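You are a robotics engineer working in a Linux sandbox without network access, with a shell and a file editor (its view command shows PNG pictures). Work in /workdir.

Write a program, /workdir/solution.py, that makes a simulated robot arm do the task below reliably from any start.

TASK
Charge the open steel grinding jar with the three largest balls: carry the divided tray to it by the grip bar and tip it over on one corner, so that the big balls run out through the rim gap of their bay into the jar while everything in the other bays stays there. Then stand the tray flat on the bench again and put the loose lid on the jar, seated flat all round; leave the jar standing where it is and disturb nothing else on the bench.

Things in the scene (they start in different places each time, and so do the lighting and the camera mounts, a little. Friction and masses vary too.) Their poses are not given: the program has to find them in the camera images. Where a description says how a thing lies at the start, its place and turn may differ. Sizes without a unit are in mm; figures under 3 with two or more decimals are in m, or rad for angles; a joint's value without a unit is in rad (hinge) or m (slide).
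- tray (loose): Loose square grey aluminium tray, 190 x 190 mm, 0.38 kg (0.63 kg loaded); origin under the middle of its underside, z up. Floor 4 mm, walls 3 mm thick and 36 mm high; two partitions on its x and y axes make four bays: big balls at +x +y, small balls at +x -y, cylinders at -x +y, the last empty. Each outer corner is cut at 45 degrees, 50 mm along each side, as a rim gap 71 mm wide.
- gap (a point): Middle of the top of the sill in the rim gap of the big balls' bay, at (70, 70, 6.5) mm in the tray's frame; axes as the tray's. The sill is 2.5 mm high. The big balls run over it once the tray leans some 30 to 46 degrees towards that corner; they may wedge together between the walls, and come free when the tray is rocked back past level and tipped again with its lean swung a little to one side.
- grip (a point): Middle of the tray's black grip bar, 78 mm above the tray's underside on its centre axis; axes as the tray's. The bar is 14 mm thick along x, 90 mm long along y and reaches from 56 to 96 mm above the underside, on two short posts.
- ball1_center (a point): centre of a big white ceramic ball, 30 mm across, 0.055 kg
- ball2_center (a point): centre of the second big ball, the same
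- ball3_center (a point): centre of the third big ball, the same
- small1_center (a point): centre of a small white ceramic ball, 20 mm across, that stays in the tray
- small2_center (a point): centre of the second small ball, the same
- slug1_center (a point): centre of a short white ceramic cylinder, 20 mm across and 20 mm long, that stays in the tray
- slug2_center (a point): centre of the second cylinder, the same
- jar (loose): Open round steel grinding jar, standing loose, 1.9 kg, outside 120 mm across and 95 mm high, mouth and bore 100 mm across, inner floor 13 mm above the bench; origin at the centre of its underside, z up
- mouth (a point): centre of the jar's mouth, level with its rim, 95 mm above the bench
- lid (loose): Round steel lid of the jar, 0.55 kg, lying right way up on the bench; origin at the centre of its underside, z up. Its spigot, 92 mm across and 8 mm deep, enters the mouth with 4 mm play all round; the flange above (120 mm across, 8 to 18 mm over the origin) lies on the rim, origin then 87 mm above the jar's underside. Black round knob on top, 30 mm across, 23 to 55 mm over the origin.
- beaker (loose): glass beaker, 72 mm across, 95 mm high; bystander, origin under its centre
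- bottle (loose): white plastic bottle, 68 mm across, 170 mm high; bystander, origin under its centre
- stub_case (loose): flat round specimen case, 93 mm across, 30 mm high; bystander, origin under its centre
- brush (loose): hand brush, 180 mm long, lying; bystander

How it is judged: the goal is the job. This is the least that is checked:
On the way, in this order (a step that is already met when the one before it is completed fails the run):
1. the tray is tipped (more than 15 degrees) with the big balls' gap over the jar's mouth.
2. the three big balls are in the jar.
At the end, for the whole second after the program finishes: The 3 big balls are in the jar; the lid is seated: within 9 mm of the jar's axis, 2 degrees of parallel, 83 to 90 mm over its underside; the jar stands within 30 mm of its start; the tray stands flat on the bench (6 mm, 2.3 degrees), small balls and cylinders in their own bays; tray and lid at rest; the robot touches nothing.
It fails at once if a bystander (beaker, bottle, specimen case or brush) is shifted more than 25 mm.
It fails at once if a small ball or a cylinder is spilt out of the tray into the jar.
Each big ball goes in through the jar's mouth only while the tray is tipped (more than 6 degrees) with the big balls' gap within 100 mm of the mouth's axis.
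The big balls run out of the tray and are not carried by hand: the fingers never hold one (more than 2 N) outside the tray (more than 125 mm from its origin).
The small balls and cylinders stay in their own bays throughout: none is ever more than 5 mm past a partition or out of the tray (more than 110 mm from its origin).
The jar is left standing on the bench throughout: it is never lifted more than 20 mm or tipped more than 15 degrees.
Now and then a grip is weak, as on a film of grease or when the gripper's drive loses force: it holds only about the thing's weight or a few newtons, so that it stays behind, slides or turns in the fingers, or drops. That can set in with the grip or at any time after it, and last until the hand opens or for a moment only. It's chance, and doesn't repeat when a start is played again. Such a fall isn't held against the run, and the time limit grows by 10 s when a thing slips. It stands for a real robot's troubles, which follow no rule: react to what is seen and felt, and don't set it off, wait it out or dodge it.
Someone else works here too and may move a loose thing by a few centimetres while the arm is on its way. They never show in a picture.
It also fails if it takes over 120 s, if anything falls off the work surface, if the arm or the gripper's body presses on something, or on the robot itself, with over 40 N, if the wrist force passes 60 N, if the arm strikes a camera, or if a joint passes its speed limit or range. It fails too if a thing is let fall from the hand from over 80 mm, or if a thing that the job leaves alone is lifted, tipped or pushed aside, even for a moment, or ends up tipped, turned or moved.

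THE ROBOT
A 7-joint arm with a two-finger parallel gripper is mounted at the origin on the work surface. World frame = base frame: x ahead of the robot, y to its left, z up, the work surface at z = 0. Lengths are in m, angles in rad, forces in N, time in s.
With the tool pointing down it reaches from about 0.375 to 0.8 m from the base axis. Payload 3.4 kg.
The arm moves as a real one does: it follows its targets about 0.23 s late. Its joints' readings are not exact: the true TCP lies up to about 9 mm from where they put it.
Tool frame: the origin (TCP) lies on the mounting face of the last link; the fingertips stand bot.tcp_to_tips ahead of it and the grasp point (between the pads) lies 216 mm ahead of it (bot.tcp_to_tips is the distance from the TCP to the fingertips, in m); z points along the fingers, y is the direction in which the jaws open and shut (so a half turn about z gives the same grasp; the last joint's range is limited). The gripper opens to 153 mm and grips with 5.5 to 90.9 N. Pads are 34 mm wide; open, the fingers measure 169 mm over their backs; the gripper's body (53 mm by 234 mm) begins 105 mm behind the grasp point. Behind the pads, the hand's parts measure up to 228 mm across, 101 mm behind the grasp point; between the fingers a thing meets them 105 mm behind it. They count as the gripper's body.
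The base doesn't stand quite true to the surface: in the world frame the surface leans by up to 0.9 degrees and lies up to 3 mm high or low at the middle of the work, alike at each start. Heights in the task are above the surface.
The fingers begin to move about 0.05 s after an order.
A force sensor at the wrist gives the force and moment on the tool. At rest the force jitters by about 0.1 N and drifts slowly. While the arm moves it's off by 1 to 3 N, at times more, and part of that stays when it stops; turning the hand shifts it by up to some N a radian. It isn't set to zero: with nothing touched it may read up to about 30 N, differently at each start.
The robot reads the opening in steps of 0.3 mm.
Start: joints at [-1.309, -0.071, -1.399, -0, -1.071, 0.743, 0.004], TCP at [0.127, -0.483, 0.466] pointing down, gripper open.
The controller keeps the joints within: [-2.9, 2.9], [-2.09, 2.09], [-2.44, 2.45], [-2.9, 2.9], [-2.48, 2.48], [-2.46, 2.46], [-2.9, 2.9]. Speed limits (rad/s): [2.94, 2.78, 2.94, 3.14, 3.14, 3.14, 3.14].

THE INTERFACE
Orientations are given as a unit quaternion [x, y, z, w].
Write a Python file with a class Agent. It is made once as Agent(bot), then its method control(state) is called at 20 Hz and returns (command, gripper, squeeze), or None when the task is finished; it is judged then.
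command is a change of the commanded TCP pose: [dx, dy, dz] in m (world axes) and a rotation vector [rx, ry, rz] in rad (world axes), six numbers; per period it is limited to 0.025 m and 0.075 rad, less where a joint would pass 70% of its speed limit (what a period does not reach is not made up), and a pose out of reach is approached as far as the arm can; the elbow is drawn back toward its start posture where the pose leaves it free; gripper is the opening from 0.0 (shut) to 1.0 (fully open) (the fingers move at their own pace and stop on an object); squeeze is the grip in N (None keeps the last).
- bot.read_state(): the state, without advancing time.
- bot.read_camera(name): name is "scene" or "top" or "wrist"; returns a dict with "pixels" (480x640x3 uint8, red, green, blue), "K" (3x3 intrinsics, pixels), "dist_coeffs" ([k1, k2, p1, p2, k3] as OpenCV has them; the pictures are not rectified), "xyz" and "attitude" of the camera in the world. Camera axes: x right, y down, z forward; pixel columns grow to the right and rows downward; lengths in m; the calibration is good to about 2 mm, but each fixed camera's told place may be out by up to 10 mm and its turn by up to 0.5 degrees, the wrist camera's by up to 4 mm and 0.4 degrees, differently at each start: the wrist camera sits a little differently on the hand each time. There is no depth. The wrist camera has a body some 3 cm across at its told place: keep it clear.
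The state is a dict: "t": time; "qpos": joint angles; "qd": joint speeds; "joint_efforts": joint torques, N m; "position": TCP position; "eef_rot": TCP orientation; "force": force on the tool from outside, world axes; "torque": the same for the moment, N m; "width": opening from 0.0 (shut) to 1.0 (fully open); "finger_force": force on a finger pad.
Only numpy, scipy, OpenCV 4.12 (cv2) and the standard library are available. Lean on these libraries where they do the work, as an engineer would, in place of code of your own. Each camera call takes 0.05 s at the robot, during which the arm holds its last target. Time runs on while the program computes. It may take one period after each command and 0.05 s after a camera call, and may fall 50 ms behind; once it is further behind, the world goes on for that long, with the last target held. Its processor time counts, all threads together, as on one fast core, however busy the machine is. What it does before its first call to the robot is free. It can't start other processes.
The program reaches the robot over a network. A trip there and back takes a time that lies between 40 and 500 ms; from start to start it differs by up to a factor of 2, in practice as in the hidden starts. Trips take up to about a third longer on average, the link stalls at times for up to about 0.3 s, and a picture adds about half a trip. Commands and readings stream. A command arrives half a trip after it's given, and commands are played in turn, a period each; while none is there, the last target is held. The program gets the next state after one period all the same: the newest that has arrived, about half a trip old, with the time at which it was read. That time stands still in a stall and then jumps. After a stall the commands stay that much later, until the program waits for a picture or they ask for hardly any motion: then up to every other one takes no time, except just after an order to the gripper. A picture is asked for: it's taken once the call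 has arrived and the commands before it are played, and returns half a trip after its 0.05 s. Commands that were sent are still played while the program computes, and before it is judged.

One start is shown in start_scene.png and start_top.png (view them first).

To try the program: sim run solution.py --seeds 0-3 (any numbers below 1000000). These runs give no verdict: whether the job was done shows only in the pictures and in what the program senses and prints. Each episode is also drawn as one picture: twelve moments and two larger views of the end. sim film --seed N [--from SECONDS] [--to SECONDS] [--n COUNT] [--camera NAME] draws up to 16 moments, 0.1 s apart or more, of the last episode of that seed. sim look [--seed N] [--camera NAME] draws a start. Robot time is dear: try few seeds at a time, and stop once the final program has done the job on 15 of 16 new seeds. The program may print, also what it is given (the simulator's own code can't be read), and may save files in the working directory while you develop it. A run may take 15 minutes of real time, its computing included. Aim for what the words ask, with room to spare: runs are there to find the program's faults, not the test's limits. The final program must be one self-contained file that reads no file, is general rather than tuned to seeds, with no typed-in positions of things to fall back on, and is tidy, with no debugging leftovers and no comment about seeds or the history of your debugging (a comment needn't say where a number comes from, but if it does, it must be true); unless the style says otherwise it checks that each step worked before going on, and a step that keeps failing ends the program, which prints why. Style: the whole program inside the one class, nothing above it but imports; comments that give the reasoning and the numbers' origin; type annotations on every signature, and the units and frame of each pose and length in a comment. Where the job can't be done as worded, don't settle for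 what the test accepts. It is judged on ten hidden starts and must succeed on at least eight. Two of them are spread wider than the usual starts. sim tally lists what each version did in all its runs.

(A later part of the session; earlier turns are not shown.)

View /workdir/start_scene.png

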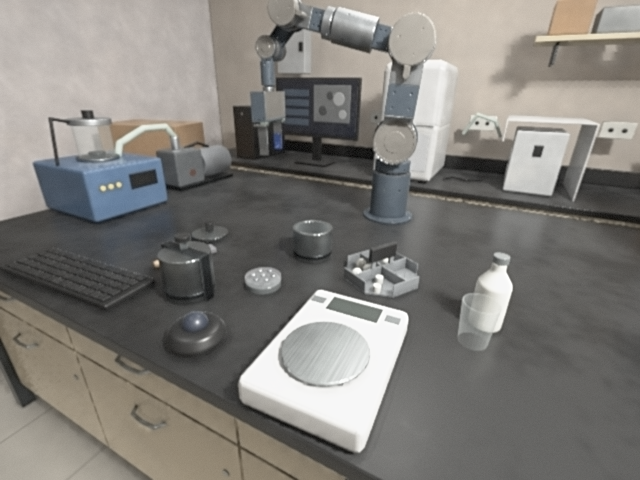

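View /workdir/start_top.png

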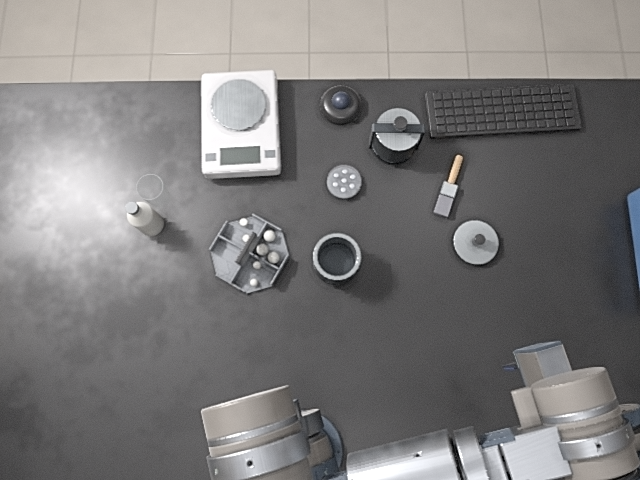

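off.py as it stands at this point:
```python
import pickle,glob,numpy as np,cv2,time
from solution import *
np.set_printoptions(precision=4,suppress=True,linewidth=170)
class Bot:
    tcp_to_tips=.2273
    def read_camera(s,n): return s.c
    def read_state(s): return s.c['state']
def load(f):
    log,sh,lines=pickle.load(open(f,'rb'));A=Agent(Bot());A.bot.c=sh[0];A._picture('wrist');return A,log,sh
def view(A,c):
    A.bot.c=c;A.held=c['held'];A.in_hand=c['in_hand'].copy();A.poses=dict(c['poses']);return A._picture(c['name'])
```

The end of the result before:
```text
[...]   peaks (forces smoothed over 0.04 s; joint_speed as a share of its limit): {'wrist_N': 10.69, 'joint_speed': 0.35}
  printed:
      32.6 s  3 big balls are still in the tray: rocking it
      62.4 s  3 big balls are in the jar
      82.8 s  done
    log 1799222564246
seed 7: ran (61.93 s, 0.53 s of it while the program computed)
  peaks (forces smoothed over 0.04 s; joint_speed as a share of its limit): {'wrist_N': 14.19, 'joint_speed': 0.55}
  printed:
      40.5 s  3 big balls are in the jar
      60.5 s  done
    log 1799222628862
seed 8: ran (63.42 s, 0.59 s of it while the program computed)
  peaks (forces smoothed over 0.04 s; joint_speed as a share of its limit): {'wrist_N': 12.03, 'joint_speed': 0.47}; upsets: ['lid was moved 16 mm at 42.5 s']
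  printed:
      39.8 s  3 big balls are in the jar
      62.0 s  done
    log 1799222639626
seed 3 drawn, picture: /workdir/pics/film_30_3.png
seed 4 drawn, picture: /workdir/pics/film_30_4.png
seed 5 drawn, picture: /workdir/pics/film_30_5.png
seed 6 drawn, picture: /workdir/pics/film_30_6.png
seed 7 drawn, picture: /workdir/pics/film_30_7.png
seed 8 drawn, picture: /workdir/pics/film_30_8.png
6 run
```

```bash
cd /workdir; python3 show.py 1799222564246 | grep -v 'locate tray'; cp m.png m2.png; python3 show.py 1799222564073
```

View /workdir/tr.png

View /workdir/m2.png

```text
   0.8 #1 balls [0.84 0.8  0.47]
   0.8 #1 balls [0.58 0.39 0.39]
   0.8 #1 locate jar [520.6, -194.0, -0.4, 0.0] q1.00
   0.8 #1 locate lid [429.3, -421.1, 0.2, 0.0] q0.97
   6.8 #2 balls [0.89 0.85 0.82]
  11.6 #4 hold tray shift 2.0 q0.98 p[ 2.7 -0.3  1.5] r[-0.3  0.1  0.1]
  18.8 #5 hold tray shift 0.3 q0.95 p[ 2.9 -0.5  1.4] r[-0.3  0.1  0.1]
  18.8 #5 locate jar [526.0, -196.8, 5.3, 0.0] q0.98
  26.0 #6 hold tray shift 0.0 q0.87 p[ 2.9 -0.6  1.4] r[-0.3  0.1  0.1]
  26.0 #6 locate jar [524.0, -199.0, 3.3, 0.0] q0.97
  30.1 #7 hold tray shift 0.1 q0.82 p[ 2.9 -0.6  1.3] r[-0.3  0.1  0.1]
  30.1 #7 balls [0.76 0.73 0.71]
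  32.6 #7 SAY 3 big balls are still in the tray: rocking it
  40.5 #8 hold tray shift 0.1 q0.83 p[ 2.9 -0.5  1.4] r[-0.3  0.1  0.1]
  40.5 #8 locate jar [523.9, -198.8, 2.7, 0.0] q0.99
  44.5 #9 hold tray shift 0.1 q0.78 p[ 2.9 -0.5  1.4] r[-0.3  0.1  0.1]
  44.5 #9 balls [0.32 0.26 0.26]
  54.5 #10 hold tray shift 0.6 q0.98 p[2.6 0.  1.6] r[-0.1  0.1  0.1]
  56.4 #10 touch 0.0007327374714994894
  62.4 #12 locate jar [528.7, -199.4, 4.2, -20.8] q1.00
  62.4 #12 balls [0.9  0.89 0.86]
  62.4 #12 SAY 3 big balls are in the jar
  66.4 #13 locate lid [430.5, -425.8, 5.5, -134.4] q0.91
  68.8 #14 locate lid [430.4, -425.1, 6.6, -134.4] q0.89
  71.0 #15 hold lid shift 1.7 q1.00 p[3.1 0.5 1.5] r[ 0.  -0.1 -0. ]
  75.6 #16 hold lid shift 0.1 q0.98 p[3.  0.6 1.4] r[-0.  -0.1 -0. ]
  75.6 #16 locate jar [528.3, -199.3, 4.3, -20.7] q0.95
  77.4 #17 hold lid shift 0.2 q0.98 p[3.  0.4 1.4] r[-0.  -0.1 -0. ]
  80.1 #17 touch 0.004829662376277466
  82.8 #18 locate lid [528.2, -199.2, 89.8, -20.7] q0.91
  82.8 #18 SAY done
   0.6 #1 locate tray [414.8, 285.0, 0.2, 6.6] q0.84
   0.6 #1 balls [0.74 0.69 0.59]
   0.6 #1 locate jar [507.8, -88.5, -0.3, 0.0] q1.00
   0.6 #1 locate lid [543.2, -282.1, 0.1, 0.0] q0.97
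   5.6 #2 locate tray [422.9, 294.1, 5.7, 6.6] q0.94
   5.6 #2 balls [0.77 0.77 0.68]
   8.0 #3 locate tray [422.3, 294.9, 5.5, 6.6] q0.89
   9.2 #3 SAY the grip on the tray has gone weak
  10.0 #4 hold tray shift 5.7 q0.97 p[ 1.7 -0.2 -5.6] r[0. 0. 0.]
  12.0 #4 touch 7.608996913027744e-05
  13.6 #5 locate tray [421.8, 294.9, 5.4, 6.7] q0.90
  15.9 #6 hold tray shift 0.6 q0.95 p[ 1.7 -0.1  0.5] r[0. 0. 0.]
  21.5 #7 hold tray shift 0.0 q0.96 p[ 1.6 -0.1  0.5] r[0. 0. 0.]
  21.5 #7 locate jar [511.8, -84.3, 3.1, 0.0] q0.96
  28.5 #8 hold tray shift 0.1 q0.93 p[ 1.4 -0.2  0.6] r[0. 0. 0.]
  28.5 #8 locate jar [510.2, -86.7, 1.5, 0.0] q0.90
  32.5 #9 hold tray shift 0.2 q0.67 p[ 1.3 -0.   0.7] r[0. 0. 0.]
  32.5 #9 balls [0.32 0.24 0.22]
  40.9 #10 hold tray shift 0.5 q0.96 p[1.6 0.1 0.5] r[0.2 0.2 0. ]
  43.0 #10 touch 2.428481113092573e-06
  45.4 #11 locate tray [422.2, 294.1, 5.7, 6.6] q0.93
  48.5 #12 locate jar [513.3, -86.6, 2.1, -9.6] q1.00
  48.5 #12 balls [0.87 0.87 0.81]
  48.5 #12 SAY 3 big balls are in the jar
  52.2 #13 locate lid [533.1, -258.5, 2.3, -117.4] q0.92
  54.4 #14 locate lid [533.0, -258.1, 3.2, -117.4] q0.91
  56.4 #15 hold lid shift 1.9 q1.00 p[1.5 0.5 1.8] r[ 0.  0. -0.]
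  60.9 #16 hold lid shift 1.0 q0.98 p[1.5 0.8 1. ] r[0.  0.1 0. ]
  60.9 #16 locate jar [513.0, -86.2, 1.7, -9.6] q0.93
  62.6 #17 hold lid shift 0.1 q0.82 p[1.5 0.7 0.9] r[0.  0.1 0. ]
  63.7 #17 touch 0.010253900086281353
  63.7 #17 SAY the lid stops 10 mm above its seat
  65.9 #18 hold lid shift 10.3 q1.00 p[ 1.5  0.3 -9.3] r[-0.   0.2  0. ]
  65.9 #18 locate jar [513.0, -86.2, 1.7, -9.6] q0.96
  67.6 #19 hold lid shift 0.1 q0.89 p[ 1.5  0.1 -9.3] r[-0.   0.2  0. ]
  71.8 #19 touch 7.280989864688614e-05
  74.3 #20 locate lid [513.1, -86.0, 87.7, -9.6] q0.93
  74.3 #20 SAY done
```

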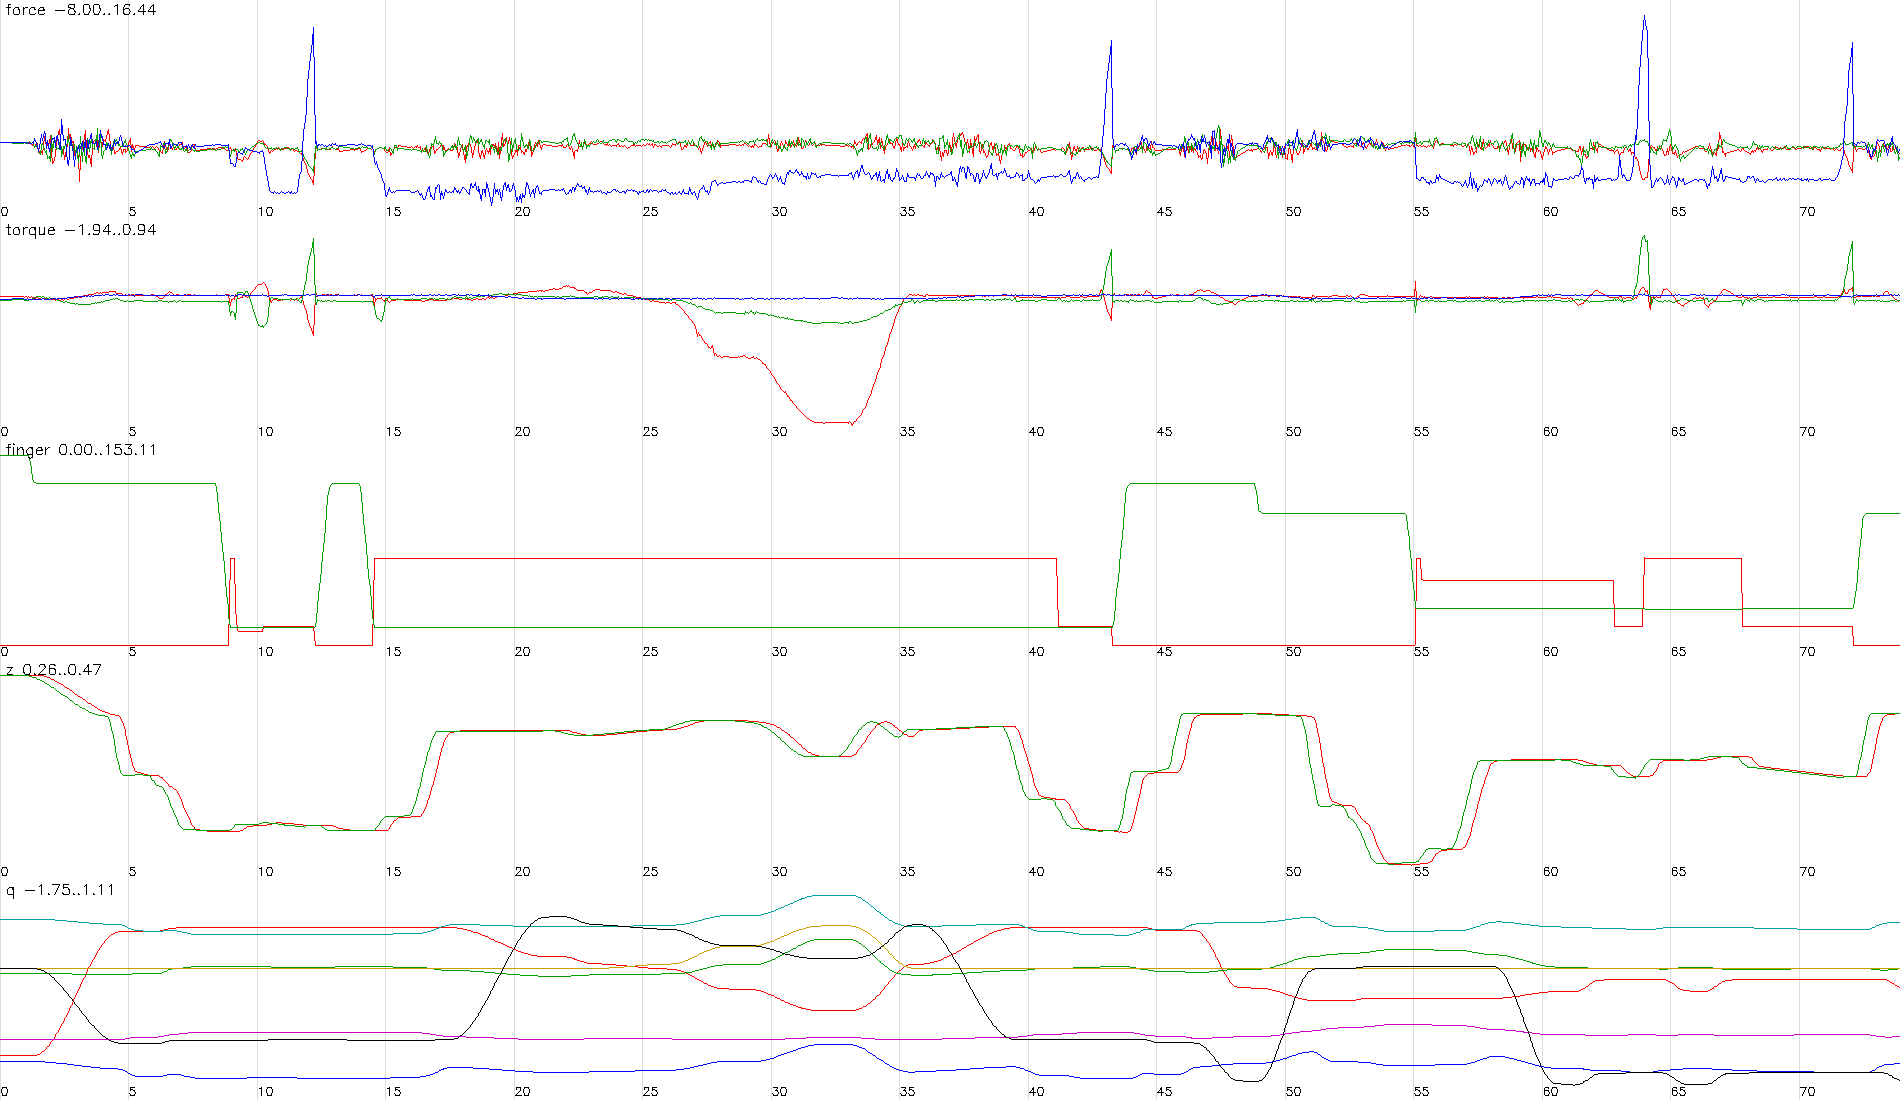

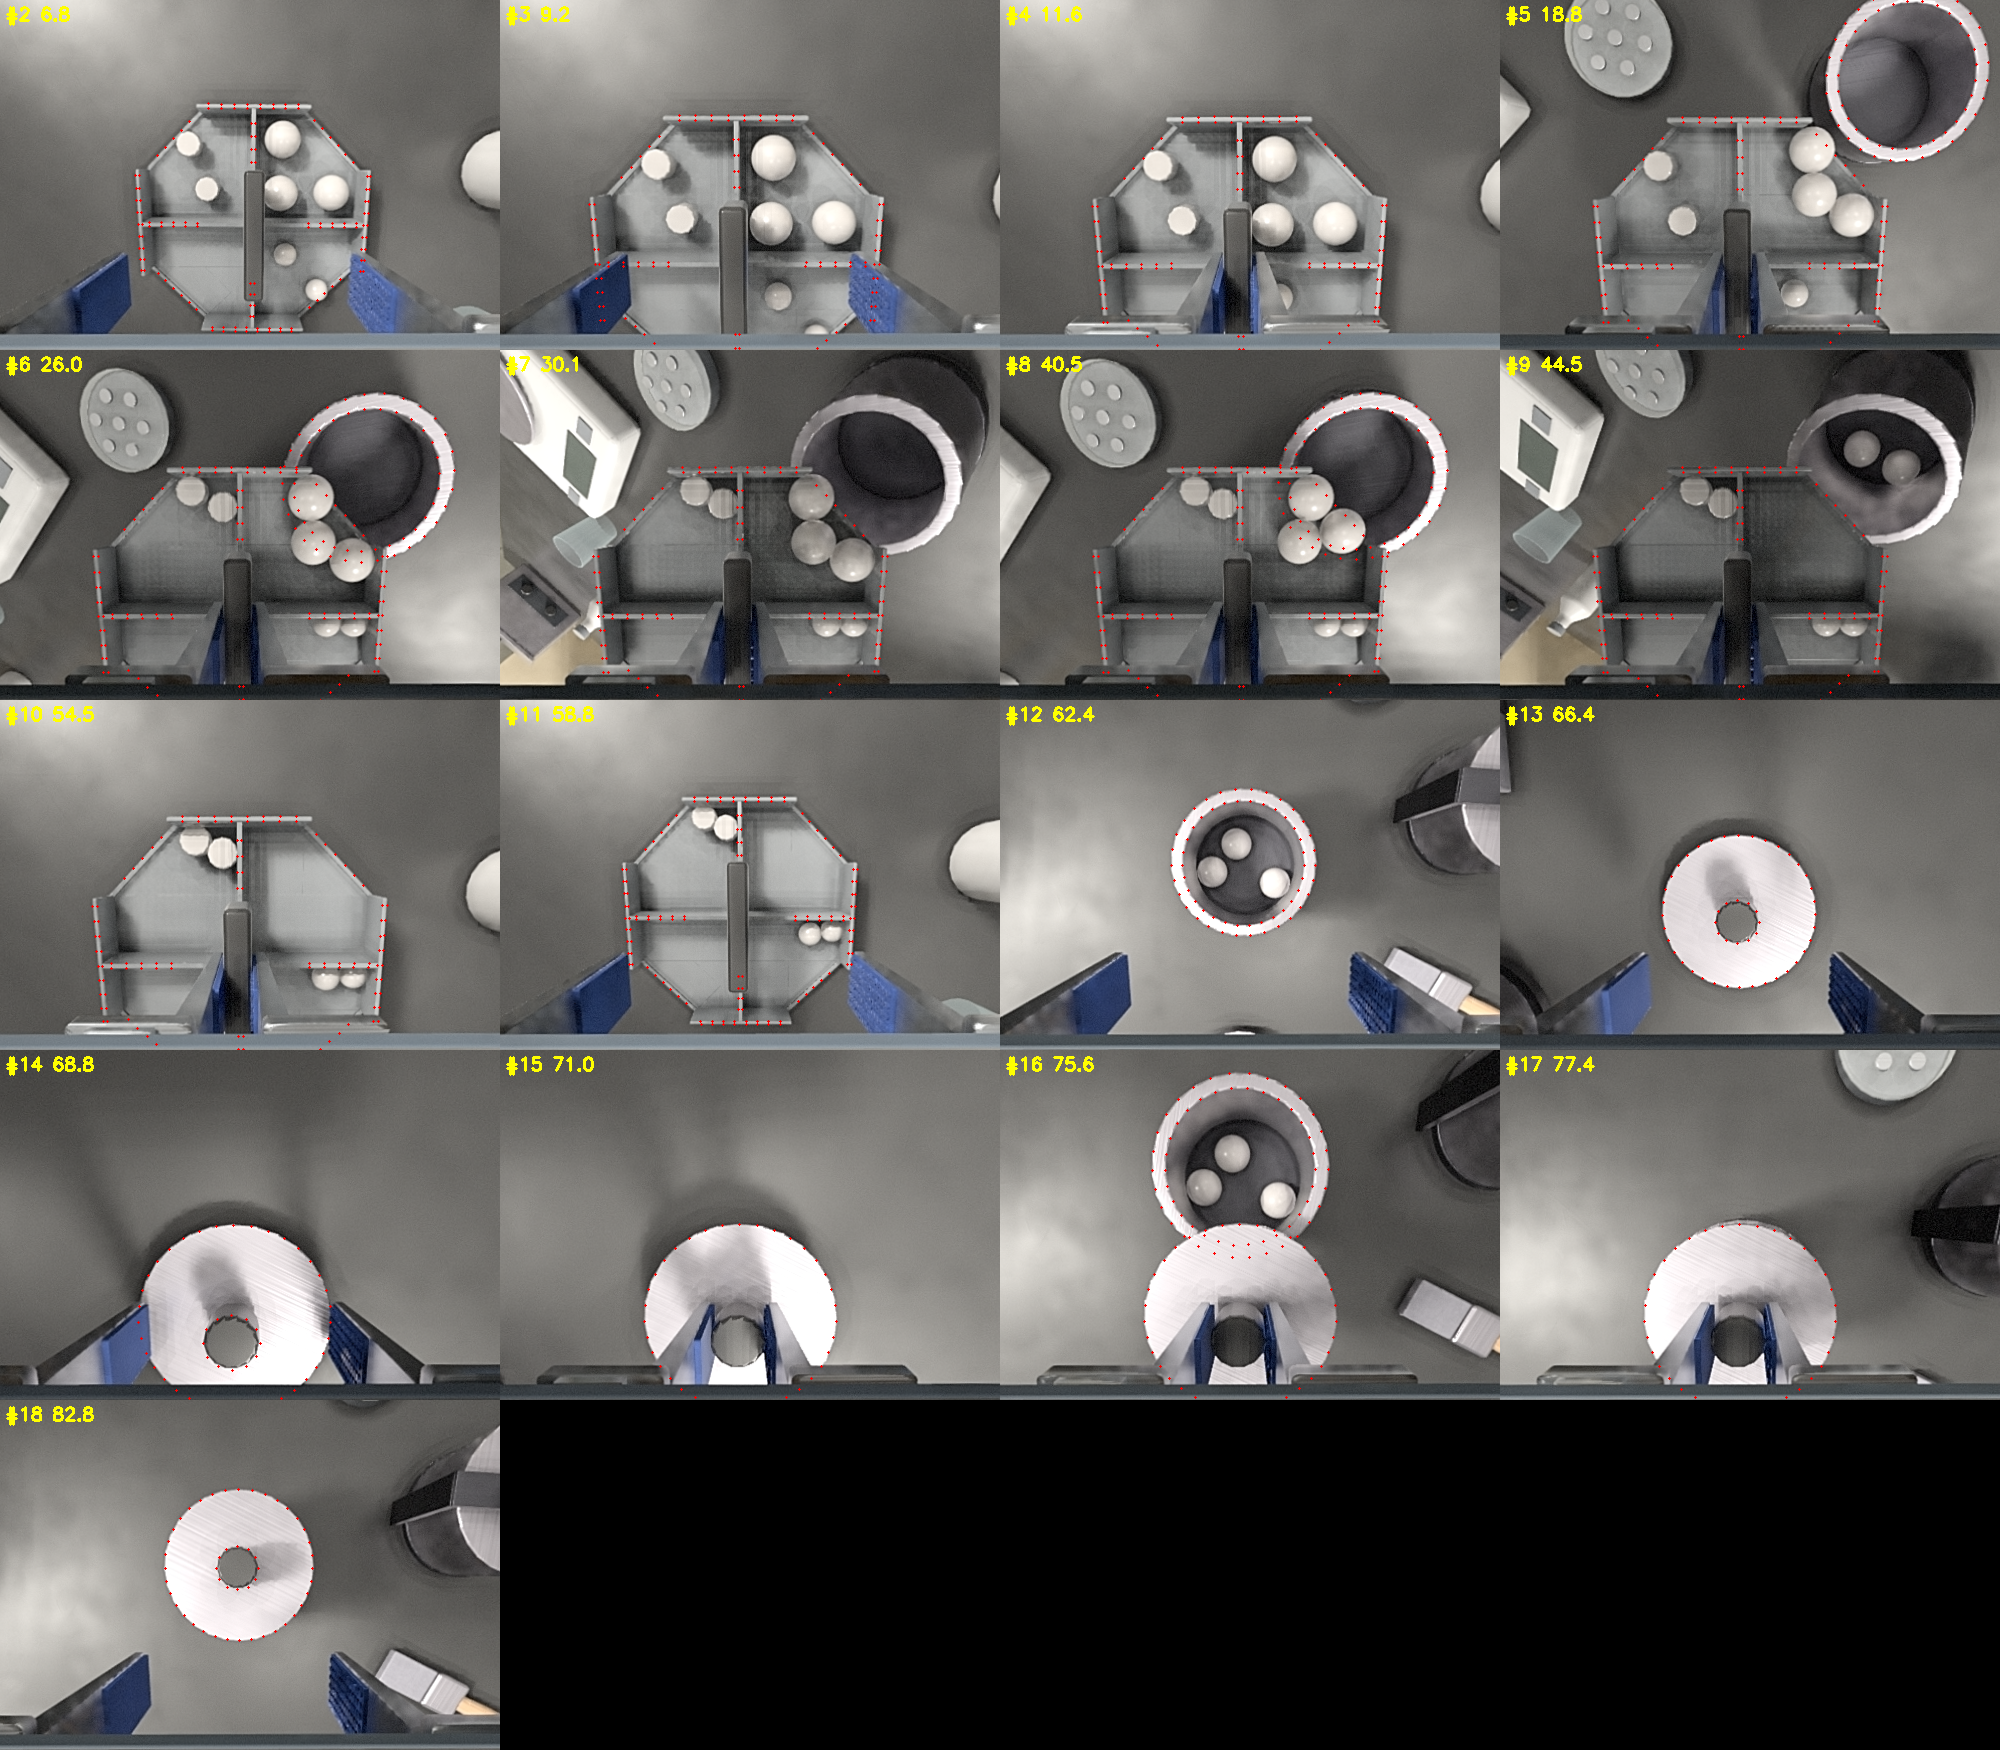

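```bash
cd /workdir; python3 - <<'E'
import pickle,numpy as np,glob
np.set_printoptions(precision=1,suppress=True)
for f,w in(('1799222564073',((8.8,10.5),(54.9,55.5),(62.6,64.2))),('1799222564246',((77.3,80.8),))):
  log,sh,l=pickle.load(open('d/run_%s.pkl'%f,'rb'))
  for a,b in w:
    for s in log:
        if a<s['t']<b: print(round(s['t'],2),s['squeeze'],round(s['finger_force'],1),round(s['width']*153,1),s['force'],round(s['position'][2],4),round(s['target'][2,3],4))
    print()
for f in sorted(glob.glob('d/run_*'))[1:]:
    log,sh,l=pickle.load(open(f,'rb'));o=[];p=None
    for i,s in enumerate(log[:-3]):
        x=round(s['finger_force'])
        if x!=p and x==round(log[i+3]['finger_force']): o.append((round(s['t'],1),x));p=x
    print(f,o,[x[-28:] for x in l if 'touch' in x])
E
```

```text
8.82 70.0 0.0 41.4 [ 2.9 -0.6  0. ] 0.293 0.2945
8.88 70.0 0.0 30.4 [ 3.1 -0.8  0.1] 0.293 0.2945
8.91 70.0 0.0 23.1 [ 3.1 -0.7  0. ] 0.293 0.2945
8.97 70.0 70.0 13.9 [ 3.3 -1.7 -2.3] 0.293 0.2948
9.01 70.0 70.0 13.9 [ 3.  -1.1 -2.2] 0.293 0.2958
9.07 70.0 70.0 13.9 [ 2.9 -0.9 -2.3] 0.293 0.2972
9.12 70.0 70.0 13.9 [ 3.  -1.1 -2.6] 0.293 0.299
9.16 70.0 29.5 13.9 [ 3.2 -0.8 -2.6] 0.2931 0.301
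9.22 70.0 11.4 13.9 [ 1.9 -0.9 -1.1] 0.2932 0.301
9.27 70.0 10.9 13.9 [ 1.8 -0.9 -0.9] 0.2934 0.301
9.32 70.0 10.8 13.9 [ 1.8 -1.2 -0.9] 0.2935 0.301
9.35 70.0 10.8 13.9 [ 1.7 -0.8 -1. ] 0.2937 0.301
9.42 70.0 10.8 13.9 [ 1.4 -0.8 -1. ] 0.2941 0.301
9.47 70.0 10.8 13.9 [ 1.9 -1.1 -0.8] 0.2948 0.301
9.53 70.0 10.8 13.9 [ 2.1 -1.2 -0.6] 0.2959 0.301
9.56 70.0 10.8 13.9 [ 2.  -1.5 -0.2] 0.2968 0.301
9.62 15.0 10.8 13.9 [ 1.8 -1.  -0.4] 0.2984 0.3004
10.06 15.0 10.8 13.9 [ 4.1  0.  -0.8] 0.3002 0.3009
10.11 15.0 10.8 13.9 [ 4.1  0.  -0.9] 0.3002 0.3016
10.14 15.0 10.8 13.9 [ 4.  -0.  -0.7] 0.3002 0.3023
10.21 15.0 10.8 13.9 [ 4.2 -0.1 -0.6] 0.3002 0.3029
10.25 15.0 15.0 13.9 [ 4.1 -0.1 -1. ] 0.3002 0.3031
10.31 15.0 15.0 13.9 [ 3.7 -0.4 -1.8] 0.3002 0.3029
10.36 15.0 15.0 13.9 [ 3.5 -0.7 -3.5] 0.3002 0.3028
10.41 15.0 15.0 13.9 [ 3.4 -0.6 -4.2] 0.3003 0.3026
10.46 15.0 15.0 13.9 [ 2.9 -0.8 -4.8] 0.3005 0.3025
10.49 15.0 15.0 13.9 [ 2.5 -0.7 -5.7] 0.3007 0.3023

54.91 70.0 0.0 67.4 [3.5 0.1 0.6] 0.2563 0.2592
54.97 70.0 0.0 54.5 [ 3.7 -0.1  0.5] 0.2563 0.2592
55.02 70.0 0.0 41.7 [ 3.2 -0.   0.5] 0.2566 0.2592
55.08 70.0 0.5 30.4 [ 4.7  1.4 -0.6] 0.2569 0.2592
55.12 70.0 69.9 29.1 [ 3.5 -0.1 -4.2] 0.2572 0.2596
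55.17 70.0 69.9 29.1 [ 3.4 -0.1 -4.4] 0.2573 0.2605
55.22 70.0 69.9 29.1 [ 3.6  0.  -4.4] 0.2573 0.2619
55.25 70.0 69.9 29.1 [ 3.5  0.2 -4.5] 0.2574 0.2637
55.32 70.0 53.2 29.1 [ 3.4 -0.2 -4.1] 0.2577 0.2657
55.38 70.0 52.0 29.1 [ 3.6  0.1 -4.1] 0.2579 0.2677
55.42 70.0 51.9 29.1 [ 3.4  0.2 -4.3] 0.258 0.2697
55.45 70.0 51.9 29.1 [ 3.4  0.2 -4.3] 0.2581 0.2715

62.63 15.0 51.9 29.1 [ 2.9 -0.7 -4.2] 0.3657 0.3646
62.68 15.0 51.9 29.1 [ 3.1 -0.6 -4.4] 0.3657 0.3632
62.71 15.0 51.9 29.1 [ 2.9 -0.6 -4.4] 0.3657 0.3616
62.77 15.0 51.9 29.1 [ 2.9 -0.7 -4.3] 0.3657 0.3598
62.83 15.0 15.0 29.6 [ 2.5 -0.8 -4.5] 0.3657 0.358
62.88 15.0 15.0 29.6 [ 2.8 -0.5 -4.3] 0.3657 0.3563
62.92 15.0 15.0 29.6 [ 3.1 -0.6 -4.2] 0.3657 0.355
62.98 15.0 15.0 29.6 [ 2.8 -0.6 -3.9] 0.3655 0.3541
63.02 15.0 15.0 29.6 [ 2.3 -0.5 -1.2] 0.3653 0.3537
63.08 15.0 15.0 29.6 [ 2.6 -0.8 -3.4] 0.3647 0.3536
63.13 15.0 15.0 29.6 [ 2.6 -0.4 -4.1] 0.3636 0.3534
63.17 15.0 15.0 29.6 [ 2.6 -0.6 -3.6] 0.3628 0.3533
63.22 15.0 15.0 29.6 [ 3.2 -0.3 -3.7] 0.3614 0.3531
63.28 15.0 15.0 29.6 [ 3.4 -0.5 -4.4] 0.3593 0.3529
63.33 15.0 15.0 29.6 [ 3.1 -0.8 -4.4] 0.358 0.3528
63.38 15.0 15.0 29.6 [ 2.8 -0.5 -4.4] 0.3566 0.3526
63.42 15.0 15.0 29.6 [ 3.2 -0.2 -4.2] 0.3555 0.3525
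63.48 15.0 15.0 29.6 [ 2.4 -0.4 -3.8] 0.3546 0.3523
63.52 15.0 15.0 29.6 [ 2.7 -0.2 -3.3] 0.3543 0.3521
63.58 15.0 15.0 29.6 [ 2.6 -0.2 -2.2] 0.354 0.352
63.62 15.0 15.0 29.6 [ 1.9 -0.   1.4] 0.354 0.3518
63.66 15.0 15.0 29.6 [ 2.  -0.3  0.9] 0.354 0.354
63.73 70.0 15.0 29.6 [ 1.3 -0.2  6. ] 0.354 0.3544
63.78 70.0 15.0 29.6 [ 0.4 -0.   9.6] 0.3539 0.3555
63.82 70.0 15.0 29.6 [ 0.1  0.2 10.7] 0.3539 0.3572
63.88 70.0 15.0 29.6 [-0.5  0.1 12.7] 0.3539 0.3593
63.92 70.0 15.0 29.6 [-0.8  0.3 14.2] 0.3539 0.3617
63.98 70.0 70.5 29.1 [-0.8  0.4 16.9] 0.3539 0.3641
64.03 70.0 70.0 28.8 [-0.5  0.2 15.7] 0.3539 0.3664
64.08 70.0 70.0 28.8 [-0.6  0.2 14.7] 0.3539 0.3685
64.12 70.0 70.0 28.8 [ 0.8 -0.1  8. ] 0.354 0.3702
64.17 70.0 70.0 28.8 [ 2.6 -0.6 -1.5] 0.354 0.3713

77.42 15.0 69.9 29.1 [-6.1  8.7 -3.9] 0.3679 0.3668
77.46 15.0 69.9 29.1 [-6.3  8.9 -4.2] 0.3679 0.3654
77.52 15.0 69.9 29.1 [-6.4  8.9 -4.1] 0.3679 0.3638
77.58 15.0 69.9 29.1 [-6.4  8.7 -4.3] 0.3679 0.362
77.62 15.0 69.9 29.1 [-6.3  8.8 -4.4] 0.3679 0.3602
77.67 15.0 15.0 29.6 [-6.7  9.1 -4.4] 0.3679 0.3585
77.71 15.0 15.0 29.6 [-6.3  9.  -4.1] 0.3679 0.3572
77.78 15.0 15.0 29.6 [-6.1  9.1 -4.1] 0.3679 0.3562
77.82 15.0 15.0 29.6 [-6.   9.  -3.9] 0.3678 0.3559
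77.87 15.0 15.0 29.6 [-5.   8.8 -0.1] 0.3676 0.3557
77.92 15.0 15.0 29.6 [-5.8  8.6 -2.1] 0.3669 0.3556
77.97 15.0 15.0 29.6 [-6.4  8.2 -3.5] 0.3662 0.3554
78.02 15.0 15.0 29.6 [-6.2  8.2 -3.2] 0.365 0.3553
78.08 15.0 15.0 29.6 [-6.5  9.  -4. ] 0.3633 0.3551
78.12 15.0 15.0 29.6 [-6.4  8.2 -3.9] 0.3619 0.3549
78.17 15.0 15.0 29.6 [-6.2  8.3 -4.5] 0.3603 0.3548
78.22 15.0 15.0 29.6 [-6.5  8.3 -4.1] 0.3587 0.3546
78.26 15.0 15.0 29.6 [-6.4  8.6 -4.1] 0.3577 0.3545
78.29 15.0 15.0 29.6 [-6.4  8.7 -4.4] 0.3571 0.3543
78.37 15.0 15.0 29.6 [-6.3  8.9 -4.7] 0.3562 0.3541
78.42 15.0 15.0 29.6 [-6.2  8.7 -4.5] 0.356 0.354
78.47 15.0 15.0 29.6 [-6.2  8.7 -4.1] 0.3558 0.3538
78.52 15.0 15.0 29.6 [-6.2  9.  -4.3] 0.3557 0.3537
78.56 15.0 15.0 29.6 [-6.1  9.  -4.2] 0.3556 0.3535
78.62 15.0 15.0 29.6 [-6.2  8.9 -4. ] 0.3554 0.3533
78.64 15.0 15.0 29.6 [-6.2  9.  -3.8] 0.3552 0.3532
78.72 15.0 15.0 29.6 [-6.2  9.1 -4.1] 0.3548 0.353
78.77 15.0 15.0 29.6 [-6.2  9.  -4. ] 0.3547 0.3529
78.83 15.0 15.0 29.6 [-6.2  8.9 -3.8] 0.3544 0.3527
78.88 15.0 15.0 29.6 [-6.5  8.8 -3.8] 0.3542 0.3525
78.92 15.0 15.0 29.6 [-6.3  8.6 -3.8] 0.3541 0.3524
78.97 15.0 15.0 29.6 [-6.   8.9 -3.7] 0.3539 0.3522
79.0 15.0 15.0 29.6 [-6.   8.8 -3.8] 0.3538 0.3521
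79.07 15.0 15.0 29.6 [-6.1  8.8 -4. ] 0.3536 0.3519
79.11 15.0 15.0 29.6 [-6.2  8.8 -3.9] 0.3535 0.3517
79.16 15.0 15.0 29.6 [-6.2  8.9 -4. ] 0.3533 0.3516
79.22 15.0 15.0 29.6 [-6.5  8.9 -3.9] 0.3531 0.3514
79.27 15.0 15.0 29.6 [-6.5  8.9 -4. ] 0.353 0.3513
79.32 15.0 15.0 29.6 [-6.4  8.8 -4.1] 0.3528 0.3511
79.36 15.0 15.0 29.6 [-6.4  8.9 -4.1] 0.3527 0.3509
79.42 15.0 15.0 29.6 [-6.3  8.8 -3.8] 0.3524 0.3508
79.47 15.0 15.0 29.6 [-6.5  8.7 -4.1] 0.3523 0.3506
79.53 15.0 15.0 29.6 [-6.4  8.7 -4. ] 0.3521 0.3505
79.58 15.0 15.0 29.6 [-6.4  8.8 -3.9] 0.352 0.3503
79.62 15.0 15.0 29.6 [-6.5  8.7 -3.9] 0.3518 0.3501
79.66 15.0 15.0 29.6 [-6.7  8.7 -3.7] 0.3517 0.35
79.72 15.0 15.0 29.6 [-6.6  8.9 -3.3] 0.3515 0.3498
79.77 15.0 15.0 29.6 [-6.5  9.1 -2.9] 0.3514 0.3497
79.8 15.0 15.0 29.6 [-6.6  9.4 -2.6] 0.3513 0.3495
79.84 15.0 15.0 29.6 [-6.6  9.2 -2.3] 0.3512 0.3493
79.91 15.0 15.0 29.6 [-6.6  9.4 -1.7] 0.3511 0.3492
79.97 15.0 15.0 29.6 [-6.7  9.5 -0.9] 0.3509 0.349
80.02 15.0 15.0 29.6 [-6.7  9.7 -0. ] 0.3508 0.3489
80.07 15.0 15.0 29.6 [-6.8  9.9  1. ] 0.3507 0.3507
80.12 15.0 15.0 29.6 [-7.2 10.   2.2] 0.3506 0.3507
80.17 15.0 15.0 29.6 [-7.5 10.   3.3] 0.3505 0.3507
80.22 15.0 15.1 29.6 [-7.7 10.   4.2] 0.3504 0.3507
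80.28 15.0 15.0 29.6 [-8.2 10.4  7.5] 0.3504 0.3507
80.32 15.0 15.1 29.6 [-8.6 10.5  9.4] 0.3503 0.3507
80.36 15.0 15.1 29.6 [-8.9 10.6 10.1] 0.3503 0.3507
80.42 15.0 15.1 29.6 [-9.1 10.8 11.8] 0.3503 0.3507
80.47 15.0 2.3 29.9 [-7.4  9.8  4.8] 0.3503 0.3507
80.51 15.0 0.0 34.6 [-6.5  9.3  1.8] 0.3502 0.3507
80.57 15.0 0.0 45.1 [-6.5  9.   1.3] 0.35 0.3518
80.62 15.0 0.0 57.4 [-6.4  9.   1.3] 0.35 0.3549
80.67 15.0 0.0 68.2 [-6.3  8.9  1.4] 0.35 0.3595
80.72 15.0 0.0 77.3 [-6.3  8.8  1.4] 0.35 0.3655
80.75 15.0 0.0 84.9 [-6.2  8.8  1.5] 0.35 0.3725

d/run_1799222417565.pkl [(0.0, 0), (8.4, 70), (15.8, 15), (17.8, 0), (26.0, 70), (26.3, 23), (27.4, 15), (29.7, 0), (35.2, 16), (36.3, 15), (38.5, 0), (43.8, 70), (66.6, 15), (68.7, 0), (81.9, 70), (89.8, 15), (94.3, 0)] [' touch 9.452250407021578e-05', 'touch -0.0002299890118137582', 'ouch -0.00021406256272915591', 'touch -0.0003220870194048375', ' touch -0.000513595665488642']
d/run_1799222417593.pkl [(0.0, 0), (9.3, 70), (37.1, 15), (39.6, 0), (52.2, 70), (60.5, 15), (64.8, 0)] ['touch -0.0013849753629194272', ' touch 8.519494529873883e-05']
d/run_1799222564055.pkl [(0.0, 0), (8.9, 70), (16.3, 15), (18.5, 0), (27.2, 70), (51.9, 15), (54.0, 0), (67.9, 70), (75.9, 15), (80.6, 0)] ['ouch -0.00020477603013818735', 'touch 0.00028615910804008493', 'touch -0.0011958440033323914']
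d/run_1799222564061.pkl [(0.0, 0), (10.2, 70), (40.5, 15), (42.4, 0), (55.0, 70), (63.2, 15), (67.5, 0)] [' touch 0.0003924555250427453', 'ouch -0.00010830200912725907']
d/run_1799222564073.pkl [(0.0, 0), (9.0, 70), (9.2, 11), (10.2, 15), (12.3, 0), (14.6, 70), (41.2, 15), (43.3, 0), (55.1, 70), (55.4, 52), (62.8, 15), (64.0, 70), (67.8, 15), (72.1, 0)] [' touch 7.608996913027744e-05', ' touch 2.428481113092573e-06', '7 touch 0.010253900086281353', ' touch 7.280989864688614e-05']
d/run_1799222564246.pkl [(0.0, 0), (10.2, 70), (54.8, 15), (56.8, 0), (69.6, 70), (77.7, 15), (80.5, 0)] [' touch 0.0007327374714994894', '7 touch 0.004829662376277466']
d/run_1799222628862.pkl [(0.0, 0), (9.3, 70), (32.4, 15), (34.6, 0), (47.3, 70), (55.4, 15), (58.2, 0)] ['ouch -0.00019573574675735284', '5 touch 0.004610346217968964']
d/run_1799222639626.pkl [(0.0, 0), (9.0, 70), (32.7, 15), (34.7, 0), (47.1, 70), (55.4, 15), (59.7, 0)] ['ouch -0.00019550125692946452', 'ouch -0.00035887421688102217']
```

```bash
cd /workdir; cat > t7.py <<'E'
from off import *
for f in sorted(glob.glob('d/run_*'))[1:]:
    A,log,sh=load(f);tl=[np.degrees(np.arccos(-Rotation.from_quat(s['eef_rot']).as_matrix()[2,2])) for s in log];i=int(np.argmax(tl))
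    left=[]
    for c in sh[2:]:
        if c['held']=='tray':
            v=view(A,c);a=np.degrees(np.arccos(-v['tool'][2,2]))
            if a>10: left.append((round(a),int((A._bay_scores(v,v['tool']@A.in_hand)>.6).sum())))
    print(f,np.hypot(*sh[-1]['poses']['jar'][:2,3]).round(3),log[i]['qpos'].round(2),left,'q7',max(abs(s['qpos'][6]) for s in log).round(2))
A.in_hand=np.linalg.inv(A._grasp('tray',np.eye(4)))
for r in(.36,.6,.66,.7,.74):
    A.poses['jar']=A._pose((r,0,0))
    print(r,[np.linalg.norm(A._apply(A._pour_pose(np.radians(48),np.radians(sw)),[0,0,-.149])-[0,0,.31]).round(3) for sw in(-12,0,12)],np.hypot(*A._pour_pose(0,0,.075)[:2,3]).round(3))
E
python3 t7.py; sim film --seed 3 --from 25 --to 29 --n 16 --camera wrist
```

View /workdir/pics/film_30_5.png

```text
d/run_1799222417565.pkl 0.64 [-0.47  0.82 -0.68  0.69 -0.77  1.42  0.23] [(21, 3), (48, 0)] q7 1.81
d/run_1799222417593.pkl 0.474 [-0.86  0.27 -1.34  0.65 -1.11  0.99  0.16] [(21, 3), (48, 0)] q7 1.76
d/run_1799222564055.pkl 0.674 [-0.69  0.97 -0.5   0.72 -0.63  1.58  0.29] [(21, 3), (49, 0)] q7 1.89
d/run_1799222564061.pkl 0.482 [-0.54  0.29 -1.33  0.64 -1.1   0.99  0.16] [(21, 3), (48, 0)] q7 2.44
d/run_1799222564073.pkl 0.52 [-0.63  0.44 -1.14  0.64 -1.03  1.11  0.15] [(21, 1), (48, 0)] q7 1.75
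d/run_1799222564246.pkl 0.565 [-0.77  0.59 -0.95  0.64 -0.95  1.23  0.16] [(21, 3), (48, 3), (21, 3), (48, 0)] q7 2.06
d/run_1799222628862.pkl 0.643 [-0.63  0.85 -0.65  0.69 -0.75  1.45  0.25] [(21, 3), (48, 0)] q7 1.71
d/run_1799222639626.pkl 0.455 [-0.66  0.19 -1.43  0.65 -1.15  0.94  0.16] [(21, 3), (48, 0)] q7 1.77
0.36 [np.float64(0.421), np.float64(0.478), np.float64(0.533)] 0.386
0.6 [np.float64(0.695), np.float64(0.752), np.float64(0.803)] 0.55
0.66 [np.float64(0.75), np.float64(0.808), np.float64(0.86)] 0.607
0.7 [np.float64(0.787), np.float64(0.846), np.float64(0.899)] 0.646
0.74 [np.float64(0.824), np.float64(0.884), np.float64(0.937)] 0.685
picture: /workdir/pics/part_2_3.png
```

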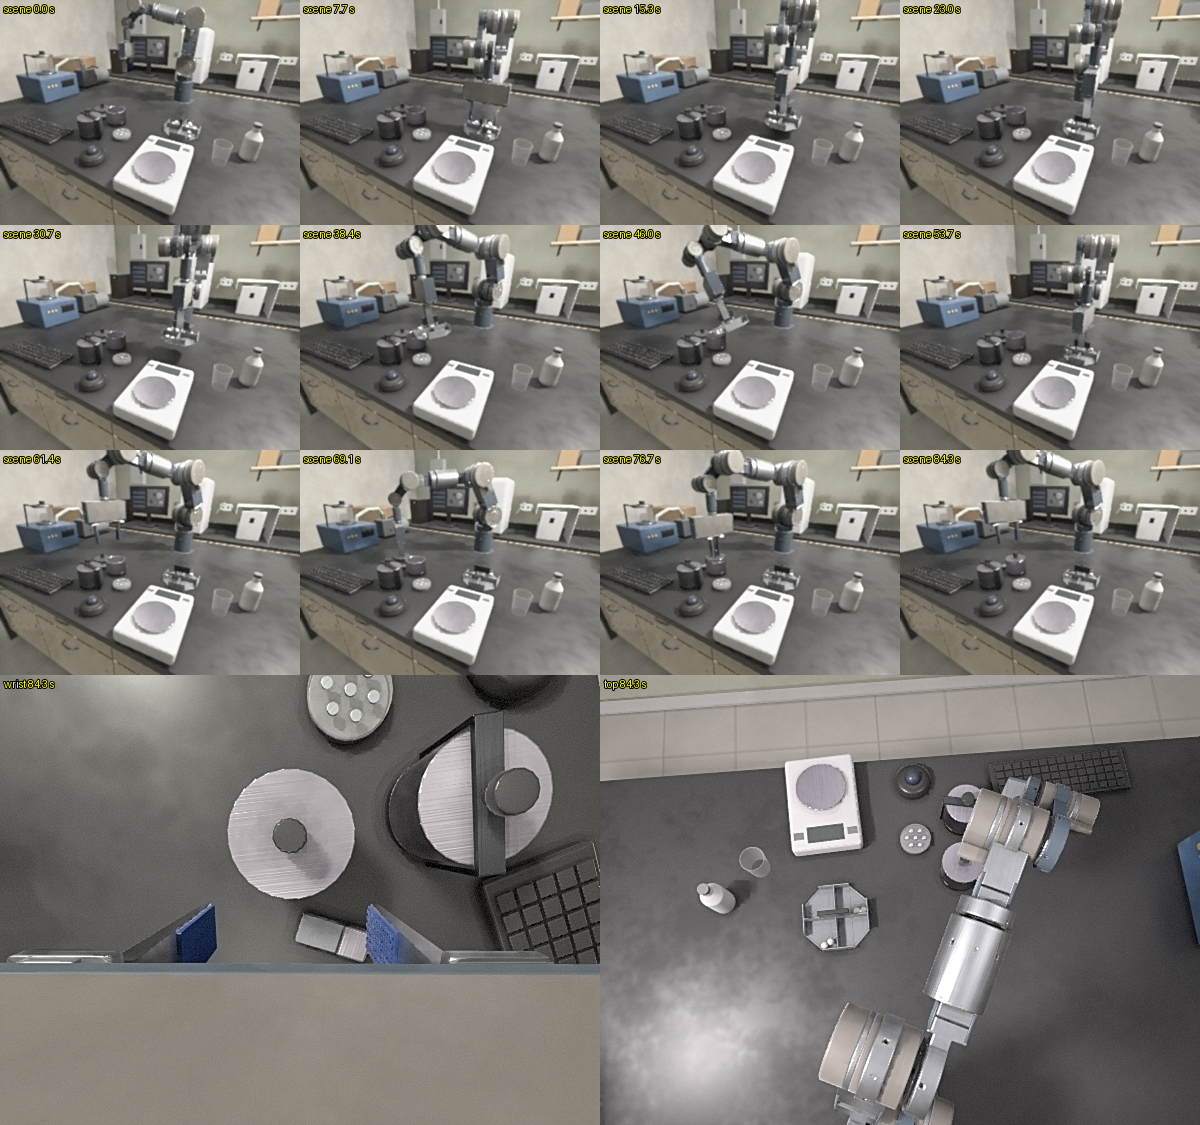

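View /workdir/pics/part_2_3.png

```bash
cd /workdir; python3 - <<'E'
from off import *
A,log,sh=load('d/run_1799222564073.pkl')
print([(round(s['t'],1),round(np.degrees(np.arccos(-Rotation.from_quat(s['eef_rot']).as_matrix()[2,2])),1)) for s in log[::5] if 22<s['t']<29])
E
```

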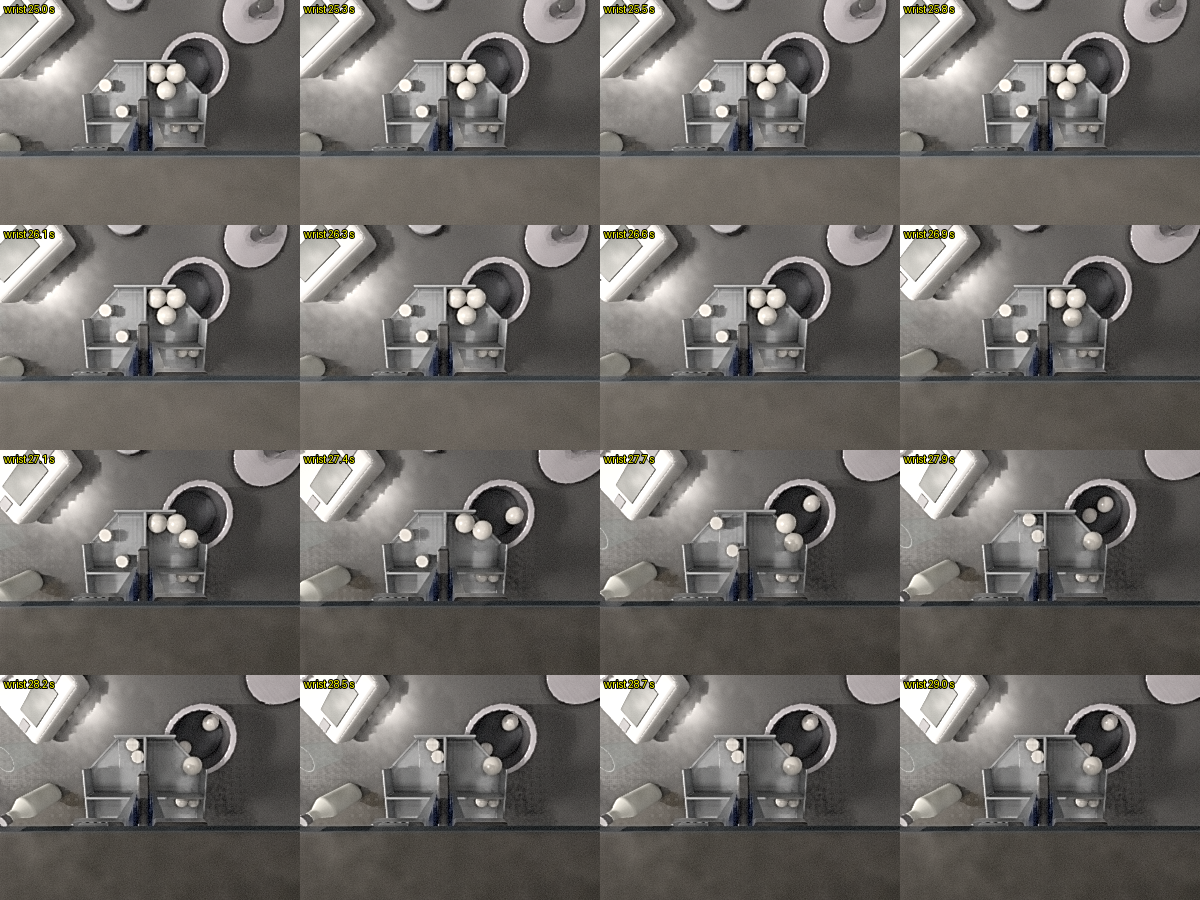

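```text
[(22.2, np.float64(0.1)), (22.5, np.float64(0.1)), (22.7, np.float64(0.1)), (23.0, np.float64(0.1)), (23.2, np.float64(0.1)), (23.5, np.float64(0.3)), (23.7, np.float64(0.5)), (24.0, np.float64(0.9)), (24.2, np.float64(1.4)), (24.5, np.float64(1.8)), (24.7, np.float64(2.3)), (25.0, np.float64(2.8)), (25.2, np.float64(3.2)), (25.5, np.float64(3.6)), (25.7, np.float64(3.8)), (26.0, np.float64(4.0)), (26.2, np.float64(4.2)), (26.5, np.float64(5.4)), (26.7, np.float64(7.5)), (27.0, np.float64(10.1)), (27.2, np.float64(13.3)), (27.5, np.float64(16.1)), (27.7, np.float64(18.7)), (28.0, np.float64(20.3)), (28.6, np.float64(21.0)), (28.9, np.float64(21.0))]
```

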